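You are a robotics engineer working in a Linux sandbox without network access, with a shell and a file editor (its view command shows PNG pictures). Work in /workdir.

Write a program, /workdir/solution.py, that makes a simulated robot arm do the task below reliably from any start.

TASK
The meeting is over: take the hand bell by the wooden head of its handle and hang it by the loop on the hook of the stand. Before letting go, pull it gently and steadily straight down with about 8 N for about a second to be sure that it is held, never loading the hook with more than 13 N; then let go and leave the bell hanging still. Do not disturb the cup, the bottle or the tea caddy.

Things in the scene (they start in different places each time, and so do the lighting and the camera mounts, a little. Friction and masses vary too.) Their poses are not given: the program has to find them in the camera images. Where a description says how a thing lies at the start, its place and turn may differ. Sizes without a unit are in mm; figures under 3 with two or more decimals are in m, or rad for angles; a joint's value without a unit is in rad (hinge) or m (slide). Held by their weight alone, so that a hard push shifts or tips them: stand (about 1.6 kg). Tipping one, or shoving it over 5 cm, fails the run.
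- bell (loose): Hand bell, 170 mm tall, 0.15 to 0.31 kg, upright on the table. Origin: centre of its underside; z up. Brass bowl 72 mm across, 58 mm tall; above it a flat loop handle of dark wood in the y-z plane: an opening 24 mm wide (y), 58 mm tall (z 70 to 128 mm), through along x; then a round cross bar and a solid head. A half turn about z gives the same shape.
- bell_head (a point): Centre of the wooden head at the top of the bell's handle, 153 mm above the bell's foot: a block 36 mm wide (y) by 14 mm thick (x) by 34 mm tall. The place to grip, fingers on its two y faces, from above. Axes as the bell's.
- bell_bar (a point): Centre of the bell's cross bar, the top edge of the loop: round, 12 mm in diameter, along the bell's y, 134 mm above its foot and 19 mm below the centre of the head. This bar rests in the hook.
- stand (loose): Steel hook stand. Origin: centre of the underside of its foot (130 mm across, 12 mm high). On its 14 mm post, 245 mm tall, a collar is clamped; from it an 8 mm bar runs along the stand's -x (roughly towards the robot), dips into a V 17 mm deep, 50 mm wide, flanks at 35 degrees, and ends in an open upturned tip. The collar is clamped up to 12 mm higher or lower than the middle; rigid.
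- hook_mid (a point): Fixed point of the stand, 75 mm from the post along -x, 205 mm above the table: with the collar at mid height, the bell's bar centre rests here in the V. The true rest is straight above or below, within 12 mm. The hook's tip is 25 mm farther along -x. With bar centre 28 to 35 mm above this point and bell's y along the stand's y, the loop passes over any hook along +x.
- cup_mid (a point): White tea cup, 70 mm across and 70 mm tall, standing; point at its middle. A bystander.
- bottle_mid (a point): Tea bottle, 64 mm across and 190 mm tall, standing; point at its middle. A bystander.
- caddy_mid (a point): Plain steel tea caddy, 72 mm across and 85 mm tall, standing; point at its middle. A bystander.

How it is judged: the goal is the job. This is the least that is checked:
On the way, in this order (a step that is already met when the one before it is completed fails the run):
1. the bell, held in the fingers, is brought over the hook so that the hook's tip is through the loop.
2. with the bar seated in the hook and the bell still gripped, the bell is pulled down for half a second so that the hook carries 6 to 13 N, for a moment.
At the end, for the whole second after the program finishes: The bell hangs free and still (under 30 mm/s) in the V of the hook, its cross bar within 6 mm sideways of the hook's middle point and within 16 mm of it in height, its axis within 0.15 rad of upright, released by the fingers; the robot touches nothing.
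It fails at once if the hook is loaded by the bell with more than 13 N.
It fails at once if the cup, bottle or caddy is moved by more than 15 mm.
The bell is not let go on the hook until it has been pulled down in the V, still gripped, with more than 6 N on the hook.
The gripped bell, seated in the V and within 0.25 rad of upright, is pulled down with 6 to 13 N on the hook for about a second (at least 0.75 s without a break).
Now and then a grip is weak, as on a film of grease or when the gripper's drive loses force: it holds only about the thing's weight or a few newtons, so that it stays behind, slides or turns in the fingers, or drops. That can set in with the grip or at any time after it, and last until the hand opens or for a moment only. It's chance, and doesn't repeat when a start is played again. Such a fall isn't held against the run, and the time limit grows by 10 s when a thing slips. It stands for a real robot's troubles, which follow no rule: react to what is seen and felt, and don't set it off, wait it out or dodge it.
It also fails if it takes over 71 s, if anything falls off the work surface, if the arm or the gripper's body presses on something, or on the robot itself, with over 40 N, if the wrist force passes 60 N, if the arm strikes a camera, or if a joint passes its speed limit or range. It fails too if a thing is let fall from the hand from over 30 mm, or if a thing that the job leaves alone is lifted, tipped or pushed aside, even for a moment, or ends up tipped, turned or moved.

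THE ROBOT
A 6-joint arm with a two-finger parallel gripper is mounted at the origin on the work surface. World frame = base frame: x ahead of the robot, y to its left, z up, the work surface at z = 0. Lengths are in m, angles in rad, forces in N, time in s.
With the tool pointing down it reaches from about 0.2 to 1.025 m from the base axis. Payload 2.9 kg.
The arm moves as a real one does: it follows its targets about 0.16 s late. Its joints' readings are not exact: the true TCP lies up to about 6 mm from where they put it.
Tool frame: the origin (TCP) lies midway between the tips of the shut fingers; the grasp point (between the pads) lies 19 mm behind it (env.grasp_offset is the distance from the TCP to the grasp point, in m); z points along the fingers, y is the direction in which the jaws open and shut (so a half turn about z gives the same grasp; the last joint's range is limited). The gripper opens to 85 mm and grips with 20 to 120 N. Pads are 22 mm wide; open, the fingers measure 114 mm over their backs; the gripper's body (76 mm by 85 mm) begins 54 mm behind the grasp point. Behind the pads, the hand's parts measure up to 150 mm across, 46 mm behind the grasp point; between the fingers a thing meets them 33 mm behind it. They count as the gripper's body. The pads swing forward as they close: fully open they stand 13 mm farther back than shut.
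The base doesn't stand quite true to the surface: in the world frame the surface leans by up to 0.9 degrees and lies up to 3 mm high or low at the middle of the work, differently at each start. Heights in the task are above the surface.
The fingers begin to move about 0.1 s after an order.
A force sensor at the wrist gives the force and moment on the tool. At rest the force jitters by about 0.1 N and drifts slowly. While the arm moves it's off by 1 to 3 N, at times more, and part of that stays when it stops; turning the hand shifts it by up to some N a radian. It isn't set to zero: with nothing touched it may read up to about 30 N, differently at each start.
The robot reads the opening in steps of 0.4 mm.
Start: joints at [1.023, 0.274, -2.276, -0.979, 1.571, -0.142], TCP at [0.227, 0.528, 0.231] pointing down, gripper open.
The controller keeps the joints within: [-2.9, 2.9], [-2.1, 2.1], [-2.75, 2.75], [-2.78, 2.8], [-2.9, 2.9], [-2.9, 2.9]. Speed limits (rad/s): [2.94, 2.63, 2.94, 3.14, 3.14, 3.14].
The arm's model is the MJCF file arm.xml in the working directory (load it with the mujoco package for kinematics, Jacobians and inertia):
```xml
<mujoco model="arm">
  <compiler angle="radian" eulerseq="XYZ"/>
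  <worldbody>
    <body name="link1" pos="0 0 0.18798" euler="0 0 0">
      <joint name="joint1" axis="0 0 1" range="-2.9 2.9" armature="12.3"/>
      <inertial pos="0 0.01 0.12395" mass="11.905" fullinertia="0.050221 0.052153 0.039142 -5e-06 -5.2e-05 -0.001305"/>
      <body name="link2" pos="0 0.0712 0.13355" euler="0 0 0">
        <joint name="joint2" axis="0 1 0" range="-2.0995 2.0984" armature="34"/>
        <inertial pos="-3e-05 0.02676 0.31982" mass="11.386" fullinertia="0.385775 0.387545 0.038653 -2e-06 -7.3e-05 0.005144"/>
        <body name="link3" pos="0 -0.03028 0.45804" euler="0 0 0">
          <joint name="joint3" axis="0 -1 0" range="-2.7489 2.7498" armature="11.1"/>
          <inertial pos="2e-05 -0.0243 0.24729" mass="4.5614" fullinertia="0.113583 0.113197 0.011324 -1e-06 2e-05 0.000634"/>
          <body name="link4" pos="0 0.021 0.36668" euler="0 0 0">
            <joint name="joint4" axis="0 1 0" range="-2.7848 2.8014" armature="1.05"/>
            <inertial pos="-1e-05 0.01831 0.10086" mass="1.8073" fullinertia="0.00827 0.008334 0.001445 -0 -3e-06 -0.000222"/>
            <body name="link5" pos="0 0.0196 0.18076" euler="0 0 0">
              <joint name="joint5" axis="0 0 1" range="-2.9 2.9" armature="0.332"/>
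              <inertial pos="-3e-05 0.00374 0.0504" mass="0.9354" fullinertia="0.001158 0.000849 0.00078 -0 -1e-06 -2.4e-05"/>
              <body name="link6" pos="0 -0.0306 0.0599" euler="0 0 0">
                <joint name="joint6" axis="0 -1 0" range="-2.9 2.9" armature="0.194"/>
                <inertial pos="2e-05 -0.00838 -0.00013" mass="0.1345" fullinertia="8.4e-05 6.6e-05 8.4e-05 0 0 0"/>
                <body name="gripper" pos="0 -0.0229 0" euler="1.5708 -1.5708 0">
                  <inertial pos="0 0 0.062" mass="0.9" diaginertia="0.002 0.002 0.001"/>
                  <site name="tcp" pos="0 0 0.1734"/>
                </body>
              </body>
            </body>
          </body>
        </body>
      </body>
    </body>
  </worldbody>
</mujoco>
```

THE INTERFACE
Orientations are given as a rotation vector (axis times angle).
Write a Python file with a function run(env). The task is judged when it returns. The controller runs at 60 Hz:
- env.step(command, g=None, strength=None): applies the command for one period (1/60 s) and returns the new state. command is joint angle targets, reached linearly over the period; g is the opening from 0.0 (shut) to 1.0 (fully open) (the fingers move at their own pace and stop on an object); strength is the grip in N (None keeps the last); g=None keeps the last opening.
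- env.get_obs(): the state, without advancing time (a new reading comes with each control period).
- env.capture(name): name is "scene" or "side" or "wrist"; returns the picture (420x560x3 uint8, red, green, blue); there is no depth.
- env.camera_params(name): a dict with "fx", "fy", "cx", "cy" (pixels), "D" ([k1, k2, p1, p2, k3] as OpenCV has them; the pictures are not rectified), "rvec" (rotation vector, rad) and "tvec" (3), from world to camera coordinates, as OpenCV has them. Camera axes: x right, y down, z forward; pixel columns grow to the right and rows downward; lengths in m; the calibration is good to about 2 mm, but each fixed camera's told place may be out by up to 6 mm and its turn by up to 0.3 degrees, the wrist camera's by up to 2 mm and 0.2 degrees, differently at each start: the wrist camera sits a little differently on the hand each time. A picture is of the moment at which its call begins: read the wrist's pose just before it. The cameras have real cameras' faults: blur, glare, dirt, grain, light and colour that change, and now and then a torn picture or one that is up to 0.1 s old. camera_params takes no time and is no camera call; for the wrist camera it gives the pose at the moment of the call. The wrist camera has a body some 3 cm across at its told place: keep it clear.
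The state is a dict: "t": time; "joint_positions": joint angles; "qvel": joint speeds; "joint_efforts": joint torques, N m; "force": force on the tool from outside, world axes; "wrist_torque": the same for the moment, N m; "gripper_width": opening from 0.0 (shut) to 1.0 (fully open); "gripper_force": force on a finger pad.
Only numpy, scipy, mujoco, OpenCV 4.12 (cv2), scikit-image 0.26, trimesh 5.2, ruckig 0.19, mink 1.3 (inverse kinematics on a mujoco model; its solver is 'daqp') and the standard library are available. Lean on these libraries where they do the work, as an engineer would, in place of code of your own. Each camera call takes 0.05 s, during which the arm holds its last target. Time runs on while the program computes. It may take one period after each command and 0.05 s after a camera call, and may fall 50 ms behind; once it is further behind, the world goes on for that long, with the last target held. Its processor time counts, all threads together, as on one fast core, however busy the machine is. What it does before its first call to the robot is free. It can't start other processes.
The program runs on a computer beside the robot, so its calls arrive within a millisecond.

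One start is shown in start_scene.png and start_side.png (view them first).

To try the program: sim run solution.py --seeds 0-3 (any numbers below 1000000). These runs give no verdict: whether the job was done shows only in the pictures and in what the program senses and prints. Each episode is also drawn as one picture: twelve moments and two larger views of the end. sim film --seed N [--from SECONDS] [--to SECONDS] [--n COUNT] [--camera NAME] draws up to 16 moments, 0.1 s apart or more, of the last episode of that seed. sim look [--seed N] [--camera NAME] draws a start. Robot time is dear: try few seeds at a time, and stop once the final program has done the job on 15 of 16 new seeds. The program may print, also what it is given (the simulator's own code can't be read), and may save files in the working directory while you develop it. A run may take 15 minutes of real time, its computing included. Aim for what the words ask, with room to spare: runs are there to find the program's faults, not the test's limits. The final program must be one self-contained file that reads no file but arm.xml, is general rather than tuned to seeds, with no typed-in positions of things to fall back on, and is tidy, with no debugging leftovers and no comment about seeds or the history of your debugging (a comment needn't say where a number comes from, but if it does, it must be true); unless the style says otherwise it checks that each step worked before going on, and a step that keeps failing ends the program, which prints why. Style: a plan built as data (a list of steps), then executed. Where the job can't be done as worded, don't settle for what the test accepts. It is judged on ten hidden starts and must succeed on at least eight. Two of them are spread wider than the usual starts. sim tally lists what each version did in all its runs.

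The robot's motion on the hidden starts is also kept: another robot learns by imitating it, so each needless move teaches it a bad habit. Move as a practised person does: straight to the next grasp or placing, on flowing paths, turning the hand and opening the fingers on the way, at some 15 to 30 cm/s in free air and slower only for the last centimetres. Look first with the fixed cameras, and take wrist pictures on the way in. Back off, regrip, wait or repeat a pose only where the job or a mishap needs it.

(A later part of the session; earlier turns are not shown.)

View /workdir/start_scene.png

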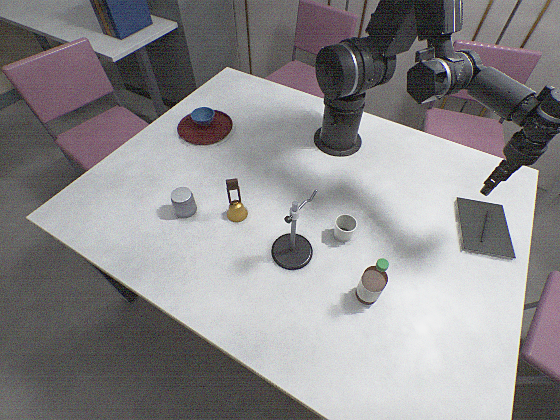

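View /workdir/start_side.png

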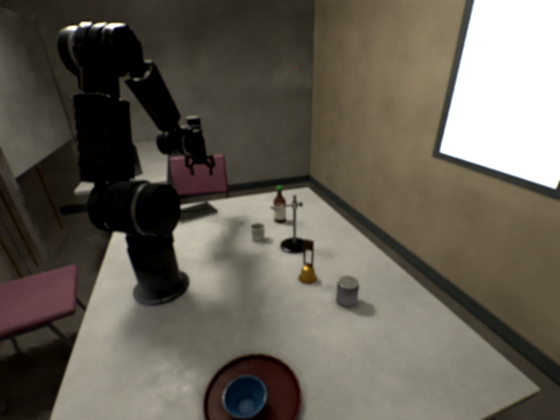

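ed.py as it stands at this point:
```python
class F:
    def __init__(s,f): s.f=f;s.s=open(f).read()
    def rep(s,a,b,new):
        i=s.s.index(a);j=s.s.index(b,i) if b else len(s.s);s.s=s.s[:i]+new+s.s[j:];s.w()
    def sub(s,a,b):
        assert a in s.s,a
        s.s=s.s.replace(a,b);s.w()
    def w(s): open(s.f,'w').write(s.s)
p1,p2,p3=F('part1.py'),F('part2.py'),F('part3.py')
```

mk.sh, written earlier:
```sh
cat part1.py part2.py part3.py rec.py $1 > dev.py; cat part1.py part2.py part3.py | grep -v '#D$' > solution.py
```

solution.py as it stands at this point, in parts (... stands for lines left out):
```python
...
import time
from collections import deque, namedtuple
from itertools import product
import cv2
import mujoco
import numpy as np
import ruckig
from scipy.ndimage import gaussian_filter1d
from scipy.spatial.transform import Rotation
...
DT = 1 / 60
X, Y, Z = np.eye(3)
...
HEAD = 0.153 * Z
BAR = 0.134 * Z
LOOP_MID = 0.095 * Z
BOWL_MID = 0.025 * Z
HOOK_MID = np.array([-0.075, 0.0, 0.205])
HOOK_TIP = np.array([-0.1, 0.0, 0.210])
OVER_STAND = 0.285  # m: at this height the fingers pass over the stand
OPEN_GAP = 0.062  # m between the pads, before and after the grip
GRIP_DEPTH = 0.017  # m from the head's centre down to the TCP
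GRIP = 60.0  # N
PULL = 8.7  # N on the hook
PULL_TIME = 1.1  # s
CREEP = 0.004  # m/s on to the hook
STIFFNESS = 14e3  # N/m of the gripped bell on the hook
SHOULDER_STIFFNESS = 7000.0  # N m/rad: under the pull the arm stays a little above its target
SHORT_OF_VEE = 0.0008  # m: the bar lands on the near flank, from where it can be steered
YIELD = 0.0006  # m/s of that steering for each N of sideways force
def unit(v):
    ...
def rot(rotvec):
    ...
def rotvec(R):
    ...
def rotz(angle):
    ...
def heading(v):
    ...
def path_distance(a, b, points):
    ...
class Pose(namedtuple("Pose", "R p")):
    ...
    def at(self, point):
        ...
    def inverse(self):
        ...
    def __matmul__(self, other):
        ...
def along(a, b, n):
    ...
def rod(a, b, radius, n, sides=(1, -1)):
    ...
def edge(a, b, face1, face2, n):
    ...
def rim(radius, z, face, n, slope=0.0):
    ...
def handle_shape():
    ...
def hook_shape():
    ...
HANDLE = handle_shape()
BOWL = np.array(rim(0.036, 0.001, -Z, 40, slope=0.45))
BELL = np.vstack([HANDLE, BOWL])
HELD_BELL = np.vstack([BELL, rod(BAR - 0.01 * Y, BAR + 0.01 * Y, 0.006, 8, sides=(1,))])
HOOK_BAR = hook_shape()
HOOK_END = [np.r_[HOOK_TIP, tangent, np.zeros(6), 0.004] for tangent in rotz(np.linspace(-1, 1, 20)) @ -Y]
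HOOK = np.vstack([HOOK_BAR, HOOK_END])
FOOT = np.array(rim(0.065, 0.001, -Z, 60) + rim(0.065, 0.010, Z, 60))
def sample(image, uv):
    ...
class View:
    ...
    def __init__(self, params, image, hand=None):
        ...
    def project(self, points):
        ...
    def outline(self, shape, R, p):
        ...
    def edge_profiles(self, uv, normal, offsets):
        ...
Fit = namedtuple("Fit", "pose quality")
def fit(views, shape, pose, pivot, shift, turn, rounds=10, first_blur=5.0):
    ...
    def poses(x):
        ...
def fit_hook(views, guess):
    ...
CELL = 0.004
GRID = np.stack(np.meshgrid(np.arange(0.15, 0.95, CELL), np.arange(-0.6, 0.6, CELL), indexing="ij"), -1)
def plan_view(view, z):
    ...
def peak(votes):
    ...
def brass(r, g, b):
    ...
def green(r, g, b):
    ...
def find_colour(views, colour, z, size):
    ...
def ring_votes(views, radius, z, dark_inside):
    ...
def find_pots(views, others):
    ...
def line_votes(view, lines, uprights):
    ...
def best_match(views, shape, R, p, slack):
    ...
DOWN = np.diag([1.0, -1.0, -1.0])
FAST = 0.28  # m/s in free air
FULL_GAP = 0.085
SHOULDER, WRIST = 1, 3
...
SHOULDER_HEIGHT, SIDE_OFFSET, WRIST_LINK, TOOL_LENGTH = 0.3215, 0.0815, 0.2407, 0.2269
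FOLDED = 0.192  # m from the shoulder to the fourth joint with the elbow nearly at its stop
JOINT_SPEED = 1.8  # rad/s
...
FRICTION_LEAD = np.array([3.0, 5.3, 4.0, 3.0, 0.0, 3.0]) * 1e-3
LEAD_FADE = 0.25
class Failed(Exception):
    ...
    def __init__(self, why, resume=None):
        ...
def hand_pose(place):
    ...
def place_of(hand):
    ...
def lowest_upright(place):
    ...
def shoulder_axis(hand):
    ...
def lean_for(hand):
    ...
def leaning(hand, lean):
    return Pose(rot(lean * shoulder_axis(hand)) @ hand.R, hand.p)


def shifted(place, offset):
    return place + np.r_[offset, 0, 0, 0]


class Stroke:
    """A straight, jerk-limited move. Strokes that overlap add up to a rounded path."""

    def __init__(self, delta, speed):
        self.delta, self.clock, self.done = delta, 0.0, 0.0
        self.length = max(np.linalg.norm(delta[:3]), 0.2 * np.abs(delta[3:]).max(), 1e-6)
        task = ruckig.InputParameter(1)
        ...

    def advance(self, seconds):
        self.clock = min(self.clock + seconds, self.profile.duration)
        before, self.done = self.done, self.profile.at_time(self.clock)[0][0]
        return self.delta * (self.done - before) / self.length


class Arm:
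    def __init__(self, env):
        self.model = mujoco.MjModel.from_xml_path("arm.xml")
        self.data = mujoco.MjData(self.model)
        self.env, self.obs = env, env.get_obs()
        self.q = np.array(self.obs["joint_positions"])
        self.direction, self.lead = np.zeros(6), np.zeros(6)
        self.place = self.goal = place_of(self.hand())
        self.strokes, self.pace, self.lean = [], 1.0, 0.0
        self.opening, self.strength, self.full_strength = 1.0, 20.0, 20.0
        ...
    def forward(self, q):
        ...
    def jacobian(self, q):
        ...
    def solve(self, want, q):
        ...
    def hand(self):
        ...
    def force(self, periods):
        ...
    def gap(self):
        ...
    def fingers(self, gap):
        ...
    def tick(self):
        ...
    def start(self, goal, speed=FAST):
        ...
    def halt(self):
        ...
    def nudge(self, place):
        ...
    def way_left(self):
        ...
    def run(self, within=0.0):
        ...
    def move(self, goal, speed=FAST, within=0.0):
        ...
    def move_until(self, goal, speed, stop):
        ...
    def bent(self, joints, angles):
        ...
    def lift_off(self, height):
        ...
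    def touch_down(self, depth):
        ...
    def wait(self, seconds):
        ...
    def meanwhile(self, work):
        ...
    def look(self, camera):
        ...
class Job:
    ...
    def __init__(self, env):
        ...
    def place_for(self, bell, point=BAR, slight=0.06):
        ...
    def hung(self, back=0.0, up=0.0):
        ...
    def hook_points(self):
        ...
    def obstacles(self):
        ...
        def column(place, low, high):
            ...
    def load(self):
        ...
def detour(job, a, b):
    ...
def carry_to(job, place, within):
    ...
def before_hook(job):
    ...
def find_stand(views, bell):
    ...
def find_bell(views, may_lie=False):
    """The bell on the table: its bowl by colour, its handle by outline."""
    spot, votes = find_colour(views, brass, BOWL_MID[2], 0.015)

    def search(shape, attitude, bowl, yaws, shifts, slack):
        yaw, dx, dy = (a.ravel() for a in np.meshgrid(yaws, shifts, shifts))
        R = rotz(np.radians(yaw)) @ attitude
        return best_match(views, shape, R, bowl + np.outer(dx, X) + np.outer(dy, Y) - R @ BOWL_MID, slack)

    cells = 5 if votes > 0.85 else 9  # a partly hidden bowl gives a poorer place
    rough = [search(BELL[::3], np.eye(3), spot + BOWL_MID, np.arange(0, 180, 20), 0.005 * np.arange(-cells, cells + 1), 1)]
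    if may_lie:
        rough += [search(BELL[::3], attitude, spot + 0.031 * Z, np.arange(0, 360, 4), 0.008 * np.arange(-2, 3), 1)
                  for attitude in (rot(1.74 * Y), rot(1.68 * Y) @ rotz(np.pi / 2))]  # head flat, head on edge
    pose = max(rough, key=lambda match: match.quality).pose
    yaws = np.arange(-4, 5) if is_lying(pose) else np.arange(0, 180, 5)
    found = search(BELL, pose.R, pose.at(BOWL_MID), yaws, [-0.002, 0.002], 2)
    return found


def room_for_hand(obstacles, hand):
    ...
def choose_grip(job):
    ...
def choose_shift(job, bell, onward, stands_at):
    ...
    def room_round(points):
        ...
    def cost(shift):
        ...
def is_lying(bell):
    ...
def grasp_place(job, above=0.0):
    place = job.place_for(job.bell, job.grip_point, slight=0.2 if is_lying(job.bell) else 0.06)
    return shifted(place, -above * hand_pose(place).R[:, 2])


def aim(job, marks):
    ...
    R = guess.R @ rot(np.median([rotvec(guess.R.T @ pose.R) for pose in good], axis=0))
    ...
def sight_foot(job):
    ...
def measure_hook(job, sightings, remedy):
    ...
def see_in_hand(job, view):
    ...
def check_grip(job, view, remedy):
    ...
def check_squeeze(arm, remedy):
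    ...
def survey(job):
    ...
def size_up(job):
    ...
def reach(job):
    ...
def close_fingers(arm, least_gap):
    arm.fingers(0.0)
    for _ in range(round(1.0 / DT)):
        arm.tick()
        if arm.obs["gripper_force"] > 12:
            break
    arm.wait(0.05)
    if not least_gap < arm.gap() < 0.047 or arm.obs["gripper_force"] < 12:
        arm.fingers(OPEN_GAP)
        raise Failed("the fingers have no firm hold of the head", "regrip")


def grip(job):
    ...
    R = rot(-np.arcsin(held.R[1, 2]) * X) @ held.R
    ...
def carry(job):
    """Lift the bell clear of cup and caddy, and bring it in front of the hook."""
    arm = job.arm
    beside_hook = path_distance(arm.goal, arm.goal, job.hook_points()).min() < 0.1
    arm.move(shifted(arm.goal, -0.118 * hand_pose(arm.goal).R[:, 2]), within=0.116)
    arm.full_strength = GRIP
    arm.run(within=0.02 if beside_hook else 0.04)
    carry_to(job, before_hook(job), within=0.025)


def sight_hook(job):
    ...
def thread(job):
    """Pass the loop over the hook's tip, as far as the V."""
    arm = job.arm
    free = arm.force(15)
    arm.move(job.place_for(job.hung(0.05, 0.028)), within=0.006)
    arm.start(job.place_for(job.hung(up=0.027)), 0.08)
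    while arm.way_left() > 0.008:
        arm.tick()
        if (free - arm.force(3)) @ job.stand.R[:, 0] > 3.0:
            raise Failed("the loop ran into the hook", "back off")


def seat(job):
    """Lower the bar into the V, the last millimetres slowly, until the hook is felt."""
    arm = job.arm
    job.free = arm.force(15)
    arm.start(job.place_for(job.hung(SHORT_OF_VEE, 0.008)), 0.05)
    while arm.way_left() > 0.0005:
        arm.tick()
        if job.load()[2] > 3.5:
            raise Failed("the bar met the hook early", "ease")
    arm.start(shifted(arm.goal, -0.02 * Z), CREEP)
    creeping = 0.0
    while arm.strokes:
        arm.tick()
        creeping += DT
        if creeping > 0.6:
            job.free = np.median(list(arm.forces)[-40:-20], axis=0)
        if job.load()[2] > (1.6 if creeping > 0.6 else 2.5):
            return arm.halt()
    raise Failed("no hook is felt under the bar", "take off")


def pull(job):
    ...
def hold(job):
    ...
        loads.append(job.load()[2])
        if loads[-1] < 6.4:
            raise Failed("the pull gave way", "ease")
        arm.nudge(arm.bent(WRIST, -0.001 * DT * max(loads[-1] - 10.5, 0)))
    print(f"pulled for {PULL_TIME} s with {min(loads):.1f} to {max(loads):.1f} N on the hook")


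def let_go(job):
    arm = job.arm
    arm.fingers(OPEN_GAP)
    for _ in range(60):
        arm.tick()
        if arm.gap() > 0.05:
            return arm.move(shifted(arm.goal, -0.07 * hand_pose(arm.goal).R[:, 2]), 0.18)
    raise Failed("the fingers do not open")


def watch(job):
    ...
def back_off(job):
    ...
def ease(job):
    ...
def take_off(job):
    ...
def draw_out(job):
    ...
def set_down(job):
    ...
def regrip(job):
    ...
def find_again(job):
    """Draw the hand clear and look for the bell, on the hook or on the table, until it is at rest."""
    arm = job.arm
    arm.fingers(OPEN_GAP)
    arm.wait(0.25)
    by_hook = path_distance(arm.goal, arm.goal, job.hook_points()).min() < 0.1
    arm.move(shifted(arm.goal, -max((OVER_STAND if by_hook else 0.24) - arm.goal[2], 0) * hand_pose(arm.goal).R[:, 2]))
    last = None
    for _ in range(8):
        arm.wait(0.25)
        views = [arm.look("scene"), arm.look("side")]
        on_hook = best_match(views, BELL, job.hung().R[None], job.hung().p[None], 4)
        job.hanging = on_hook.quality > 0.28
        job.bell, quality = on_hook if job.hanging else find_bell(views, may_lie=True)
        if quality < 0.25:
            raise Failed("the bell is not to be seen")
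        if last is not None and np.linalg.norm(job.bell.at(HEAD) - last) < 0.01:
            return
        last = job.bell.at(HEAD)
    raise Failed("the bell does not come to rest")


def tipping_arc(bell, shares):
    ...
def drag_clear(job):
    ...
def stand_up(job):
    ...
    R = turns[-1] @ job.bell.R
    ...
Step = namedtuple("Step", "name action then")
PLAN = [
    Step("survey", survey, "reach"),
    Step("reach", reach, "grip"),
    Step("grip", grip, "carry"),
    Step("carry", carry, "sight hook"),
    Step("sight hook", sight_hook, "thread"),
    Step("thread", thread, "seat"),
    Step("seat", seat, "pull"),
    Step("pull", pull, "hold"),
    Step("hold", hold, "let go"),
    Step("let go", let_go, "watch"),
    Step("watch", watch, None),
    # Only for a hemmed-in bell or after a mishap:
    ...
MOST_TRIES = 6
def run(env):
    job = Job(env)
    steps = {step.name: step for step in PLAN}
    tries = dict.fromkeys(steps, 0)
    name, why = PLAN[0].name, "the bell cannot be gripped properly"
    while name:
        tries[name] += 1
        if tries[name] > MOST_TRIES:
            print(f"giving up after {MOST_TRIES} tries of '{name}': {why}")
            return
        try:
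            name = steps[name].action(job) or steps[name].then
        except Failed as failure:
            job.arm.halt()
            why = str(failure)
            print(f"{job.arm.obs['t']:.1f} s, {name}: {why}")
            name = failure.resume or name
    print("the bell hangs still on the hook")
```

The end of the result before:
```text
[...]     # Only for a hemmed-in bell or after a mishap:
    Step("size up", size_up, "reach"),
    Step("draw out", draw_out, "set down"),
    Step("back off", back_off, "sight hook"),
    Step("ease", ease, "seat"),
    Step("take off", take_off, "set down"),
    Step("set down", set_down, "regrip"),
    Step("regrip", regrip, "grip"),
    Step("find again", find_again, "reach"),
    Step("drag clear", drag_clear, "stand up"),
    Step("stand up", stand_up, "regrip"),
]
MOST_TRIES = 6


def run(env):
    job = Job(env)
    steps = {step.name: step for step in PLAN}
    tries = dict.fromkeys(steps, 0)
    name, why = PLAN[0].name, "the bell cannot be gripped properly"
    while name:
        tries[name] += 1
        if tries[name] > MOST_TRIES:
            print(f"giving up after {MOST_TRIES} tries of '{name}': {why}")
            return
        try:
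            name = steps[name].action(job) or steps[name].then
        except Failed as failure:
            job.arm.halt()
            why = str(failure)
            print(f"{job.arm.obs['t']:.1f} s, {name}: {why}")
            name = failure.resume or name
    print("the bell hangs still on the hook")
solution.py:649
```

```bash
cd /workdir; python - <<'E'
from ed import *
p3.sub('''    free = arm.force(15)
    arm.move(job.place_for(job.hung(0.05''','''    job.free = arm.force(15)
    arm.move(job.place_for(job.hung(0.05''')
p3.sub('''    while arm.way_left() > 0.008:
        arm.tick()
        if (free - arm.force(3)) @ job.stand.R[:, 0] > 3.0:
            raise Failed("the loop ran into the hook", "back off")
''','''    while arm.way_left() > 0.009:
        arm.tick()
        if job.load()[0] < -3.2:
            raise Failed("the loop ran into the hook", "back off")
    check_grip(job, arm.look("wrist"), "take off")
''')
p3.sub('''        arm.tick()
        if job.load()[2] > 3.5:''','''        arm.tick()
        check_squeeze(arm, "ease")
        if job.load()[2] > 3.5:''')
p3.sub("            return arm.halt()\n","            arm.halt()\n            return\n")
p3.sub("            return arm.move(shifted(arm.goal, -0.07 * hand_pose(arm.goal).R[:, 2]), 0.18)\n","            arm.move(withdrawn(arm.goal, 0.07), 0.18)\n            return\n")
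p3.sub("shifted(arm.goal, -0.118 * hand_pose(arm.goal).R[:, 2])","withdrawn(arm.goal, 0.118)")
p3.sub("shifted(place, -above * hand_pose(place).R[:, 2])","withdrawn(place, above)")
p3.sub("shifted(arm.goal, -max((OVER_STAND if by_hook else 0.24) - arm.goal[2], 0) * hand_pose(arm.goal).R[:, 2])","withdrawn(arm.goal, max((OVER_STAND if by_hook else 0.24) - arm.goal[2], 0))")
p2.sub("class Stroke",'''def withdrawn(place, distance):
    """The place that lies back along the fingers."""
    return shifted(place, -distance * hand_pose(place).R[:, 2])


class Stroke''')
p2.sub("class Arm:\n",'class Arm:\n    """Drives hand and fingers, and keeps the latest readings."""\n\n')
p3.sub("def let_go(job):\n",'def let_go(job):\n    """Open the fingers and rise clear."""\n')
p3.sub("    rough = [search(BELL[::3], np.eye(3), spot + BOWL_MID, np.arange(0, 180, 20), 0.005 * np.arange(-cells, cells + 1), 1)]","    nearby = 0.005 * np.arange(-cells, cells + 1)\n    rough = [search(BELL[::3], np.eye(3), spot + BOWL_MID, np.arange(0, 180, 20), nearby, 1)]")
E
sh mk.sh; sim run solution.py --seeds 1000-1007 | grep -v printed
```

```text
seed 1000: ran (16.2 s, 0.3 s of it while the program computed)
  peaks (forces smoothed over 0.04 s; joint_speed as a share of its limit): {'wrist_N': 14.13, 'joint_speed': 0.42}
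    pulled for 1.1 s with 8.5 to 9.5 N on the hook
    the bell hangs still on the hook
seed 1001: ran (16.36 s, 0.19 s of it while the program computed)
  peaks (forces smoothed over 0.04 s; joint_speed as a share of its limit): {'wrist_N': 7.41, 'joint_speed': 0.3}
    pulled for 1.1 s with 8.8 to 10.1 N on the hook
    the bell hangs still on the hook
seed 1002: ran (17.12 s, 0.25 s of it while the program computed)
  peaks (forces smoothed over 0.04 s; joint_speed as a share of its limit): {'wrist_N': 18.73, 'joint_speed': 0.55}
    pulled for 1.1 s with 7.6 to 8.1 N on the hook
    the bell hangs still on the hook
seed 1003: ran (14.77 s, 0.17 s of it while the program computed)
  peaks (forces smoothed over 0.04 s; joint_speed as a share of its limit): {'wrist_N': 13.55, 'joint_speed': 0.36}
    pulled for 1.1 s with 7.7 to 8.8 N on the hook
    the bell hangs still on the hook
seed 1004: ran (16.68 s, 0.3 s of it while the program computed)
  peaks (forces smoothed over 0.04 s; joint_speed as a share of its limit): {'wrist_N': 11.96, 'joint_speed': 0.58}
    pulled for 1.1 s with 7.2 to 7.8 N on the hook
    the bell hangs still on the hook
seed 1005: ran (16.58 s, 0.22 s of it while the program computed)
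  peaks (forces smoothed over 0.04 s; joint_speed as a share of its limit): {'wrist_N': 14.68, 'joint_speed': 0.31}
    pulled for 1.1 s with 7.9 to 9.3 N on the hook
    the bell hangs still on the hook
seed 1006: ran (14.4 s, 0.3 s of it while the program computed)
  peaks (forces smoothed over 0.04 s; joint_speed as a share of its limit): {'wrist_N': 15.63, 'joint_speed': 0.38}
    pulled for 1.1 s with 7.8 to 9.0 N on the hook
    the bell hangs still on the hook
seed 1007: ran (15.67 s, 0.35 s of it while the program computed)
  peaks (forces smoothed over 0.04 s; joint_speed as a share of its limit): {'wrist_N': 6.24, 'joint_speed': 0.31}
    pulled for 1.1 s with 7.7 to 8.9 N on the hook
    the bell hangs still on the hook
seed 1000 drawn, picture: /workdir/pics/film_80_1000.png
seed 1001 drawn, picture: /workdir/pics/film_80_1001.png
seed 1002 drawn, picture: /workdir/pics/film_80_1002.png
seed 1003 drawn, picture: /workdir/pics/film_80_1003.png
seed 1004 drawn, picture: /workdir/pics/film_80_1004.png
seed 1005 drawn, picture: /workdir/pics/film_80_1005.png
seed 1006 drawn, picture: /workdir/pics/film_80_1006.png
seed 1007 drawn, picture: /workdir/pics/film_80_1007.png
8 run
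```

```bash
cd /workdir; sim run solution.py --seeds 1008-1015 | grep -v -E 'printed|drawn'; python -c "
import cv2,glob,numpy as np
f=[glob.glob('pics/film_*_%d.png'%s)[0] for s in range(1000,1016)];a=[cv2.imread(x) for x in f]
t=[cv2.resize(x[675:],None,fx=.42,fy=.42,interpolation=cv2.INTER_AREA) for x in a]
cv2.imwrite('v.png',np.vstack([np.hstack(t[i:i+4]) for i in range(0,16,4)]))
t=[np.hstack([x[40:205,20:250],x[490:655,920:1150]]) for x in a]
cv2.imwrite('v2.png',np.vstack([np.hstack(t[i:i+4]) for i in range(0,16,4)]))"
```

View /workdir/v.png

View /workdir/v2.png

```text
seed 1008: ran (15.08 s, 0.2 s of it while the program computed)
  peaks (forces smoothed over 0.04 s; joint_speed as a share of its limit): {'wrist_N': 6.41, 'joint_speed': 0.29}
    pulled for 1.1 s with 7.8 to 8.3 N on the hook
    the bell hangs still on the hook
seed 1009: ran (19.17 s, 0.58 s of it while the program computed)
  peaks (forces smoothed over 0.04 s; joint_speed as a share of its limit): {'wrist_N': 12.18, 'joint_speed': 0.36}
    4.2 s, carry: the bell slipped out of the fingers
    pulled for 1.1 s with 7.8 to 8.6 N on the hook
    the bell hangs still on the hook
seed 1010: ran (14.95 s, 0.23 s of it while the program computed)
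  peaks (forces smoothed over 0.04 s; joint_speed as a share of its limit): {'wrist_N': 8.01, 'joint_speed': 0.29}
    pulled for 1.1 s with 8.2 to 9.7 N on the hook
    the bell hangs still on the hook
seed 1011: ran (14.67 s, 0.23 s of it while the program computed)
  peaks (forces smoothed over 0.04 s; joint_speed as a share of its limit): {'wrist_N': 17.31, 'joint_speed': 0.4}
    pulled for 1.1 s with 7.8 to 8.4 N on the hook
    the bell hangs still on the hook
seed 1012: ran (17.56 s, 0.24 s of it while the program computed)
  peaks (forces smoothed over 0.04 s; joint_speed as a share of its limit): {'wrist_N': 6.06, 'joint_speed': 0.23}
    pulled for 1.1 s with 7.7 to 8.4 N on the hook
    the bell hangs still on the hook
seed 1013: ran (22.17 s, 0.19 s of it while the program computed)
  peaks (forces smoothed over 0.04 s; joint_speed as a share of its limit): {'wrist_N': 8.58, 'joint_speed': 0.49}
    pulled for 1.1 s with 8.9 to 10.6 N on the hook
    the bell hangs still on the hook
seed 1014: ran (24.27 s, 1.02 s of it while the program computed)
  peaks (forces smoothed over 0.04 s; joint_speed as a share of its limit): {'wrist_N': 15.27, 'joint_speed': 0.41}
    4.2 s, carry: the bell slipped out of the fingers
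    8.4 s, carry: the bell slipped out of the fingers
    pulled for 1.1 s with 8.8 to 9.8 N on the hook
    the bell hangs still on the hook
seed 1015: ran (17.13 s, 0.2 s of it while the program computed)
  peaks (forces smoothed over 0.04 s; joint_speed as a share of its limit): {'wrist_N': 6.77, 'joint_speed': 0.45}
    pulled for 1.1 s with 7.8 to 8.5 N on the hook
    the bell hangs still on the hook
8 run
```

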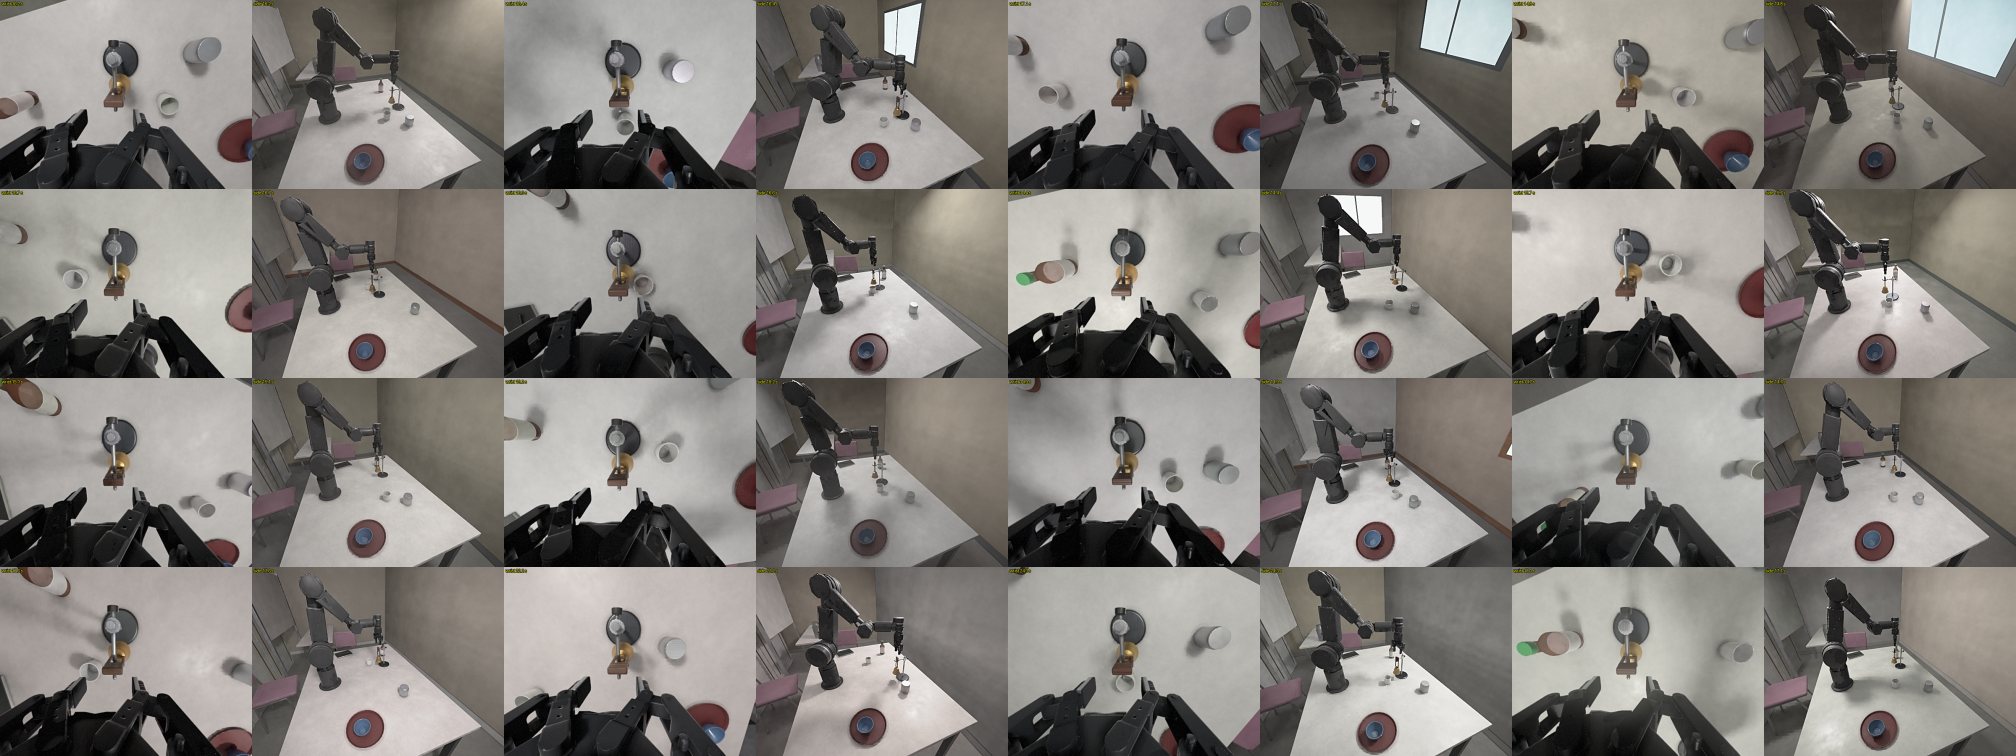

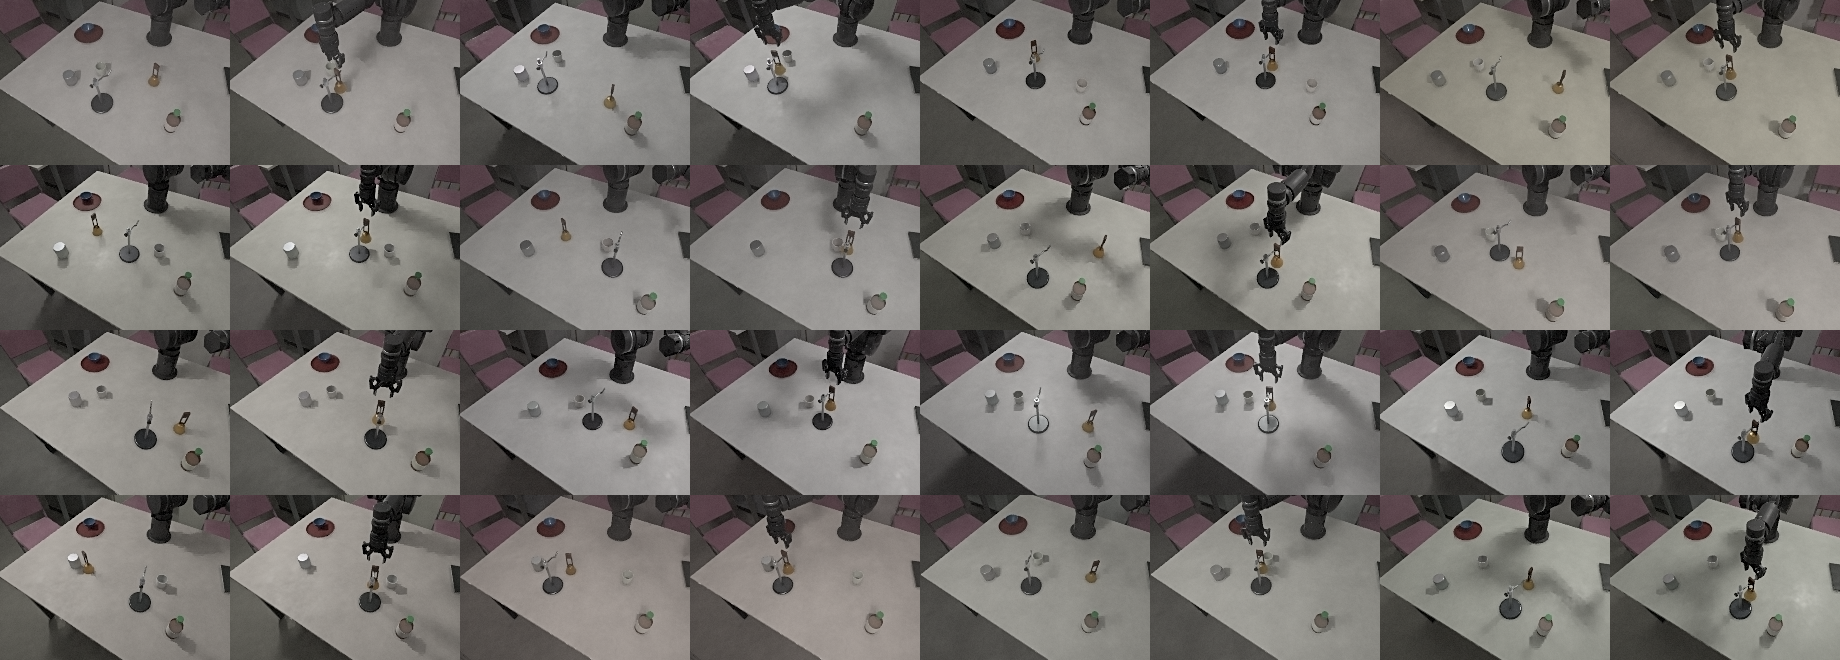

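```bash
cd /workdir; a=$(sim film --seed 1013 --from 3 --to 14 --n 6 --camera wrist | awk '{print $2}'); b=$(sim film --seed 1014 --from 3.5 --to 4.5 --n 6 --camera wrist| awk '{print $2}'); c=$(sim film --seed 1014 --from 7.6 --to 8.6 --n 6 --camera wrist| awk '{print $2}'); d=$(sim film --seed 1009 --from 3.5 --to 4.5 --n 6 --camera wrist| awk '{print $2}'); python -c "
import cv2,numpy as np
a=[cv2.imread(x) for x in '$a $b $c $d'.split()]
cv2.imwrite('v.png',cv2.resize(np.vstack([np.hstack(a[:2]),np.hstack(a[2:])]),None,fx=.75,fy=.75))"; sim tally solution.py | tail -8; grep -n -i -E 'seed|pickle|debug|#D| P\(|open\(' solution.py; wc -l solution.py
```

View /workdir/v.png

```text
version 10, dev.py: 4 runs, on seeds 12-15; peak wrist force 69 N, highest fall 94 mm, largest shift of a thing to be left alone 0 mm
version 11, dev.py: 5 runs, on seeds 15,32,43,59,106; peak wrist force 63 N, highest fall 0 mm, largest shift of a thing to be left alone 0 mm
version 12, dev.py: 5 runs, on seeds 15,32,43,106,113; peak wrist force 19 N, highest fall 0 mm, largest shift of a thing to be left alone 0 mm
version 13, dev.py: 4 runs, on seeds 15,43,106,113; peak wrist force 26 N, highest fall 0 mm, largest shift of a thing to be left alone 0 mm
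version 14, dev.py: 1 runs, on seeds 106; peak wrist force 14 N, highest fall 0 mm, largest shift of a thing to be left alone 0 mm
version 15, dev.py: 4 runs, on seeds 12,14,16-17; peak wrist force 42 N, highest fall 94 mm, largest shift of a thing to be left alone 0 mm
version 16, dev.py: 3 runs, on seeds 12,16,18; peak wrist force 30 N, highest fall 94 mm, largest shift of a thing to be left alone 0 mm
version 17, solution.py as it stands: 16 runs, on seeds 1000-1015; peak wrist force 19 N, highest fall 0 mm, largest shift of a thing to be left alone 0 mm
1217 solution.py
```

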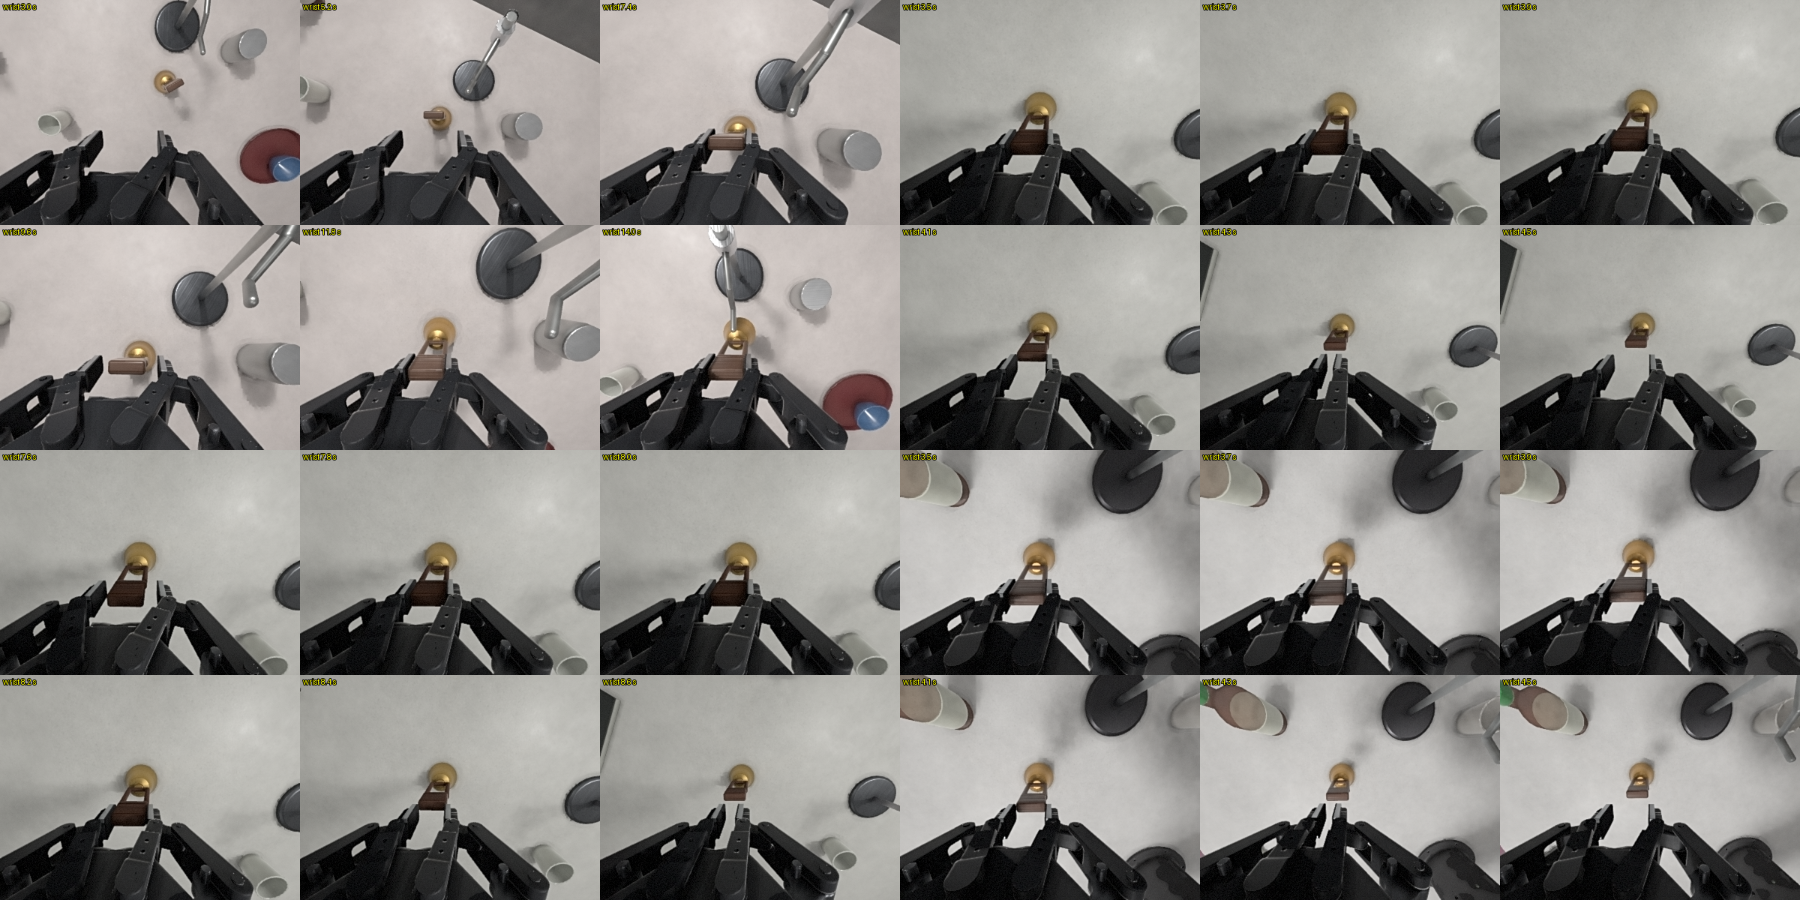

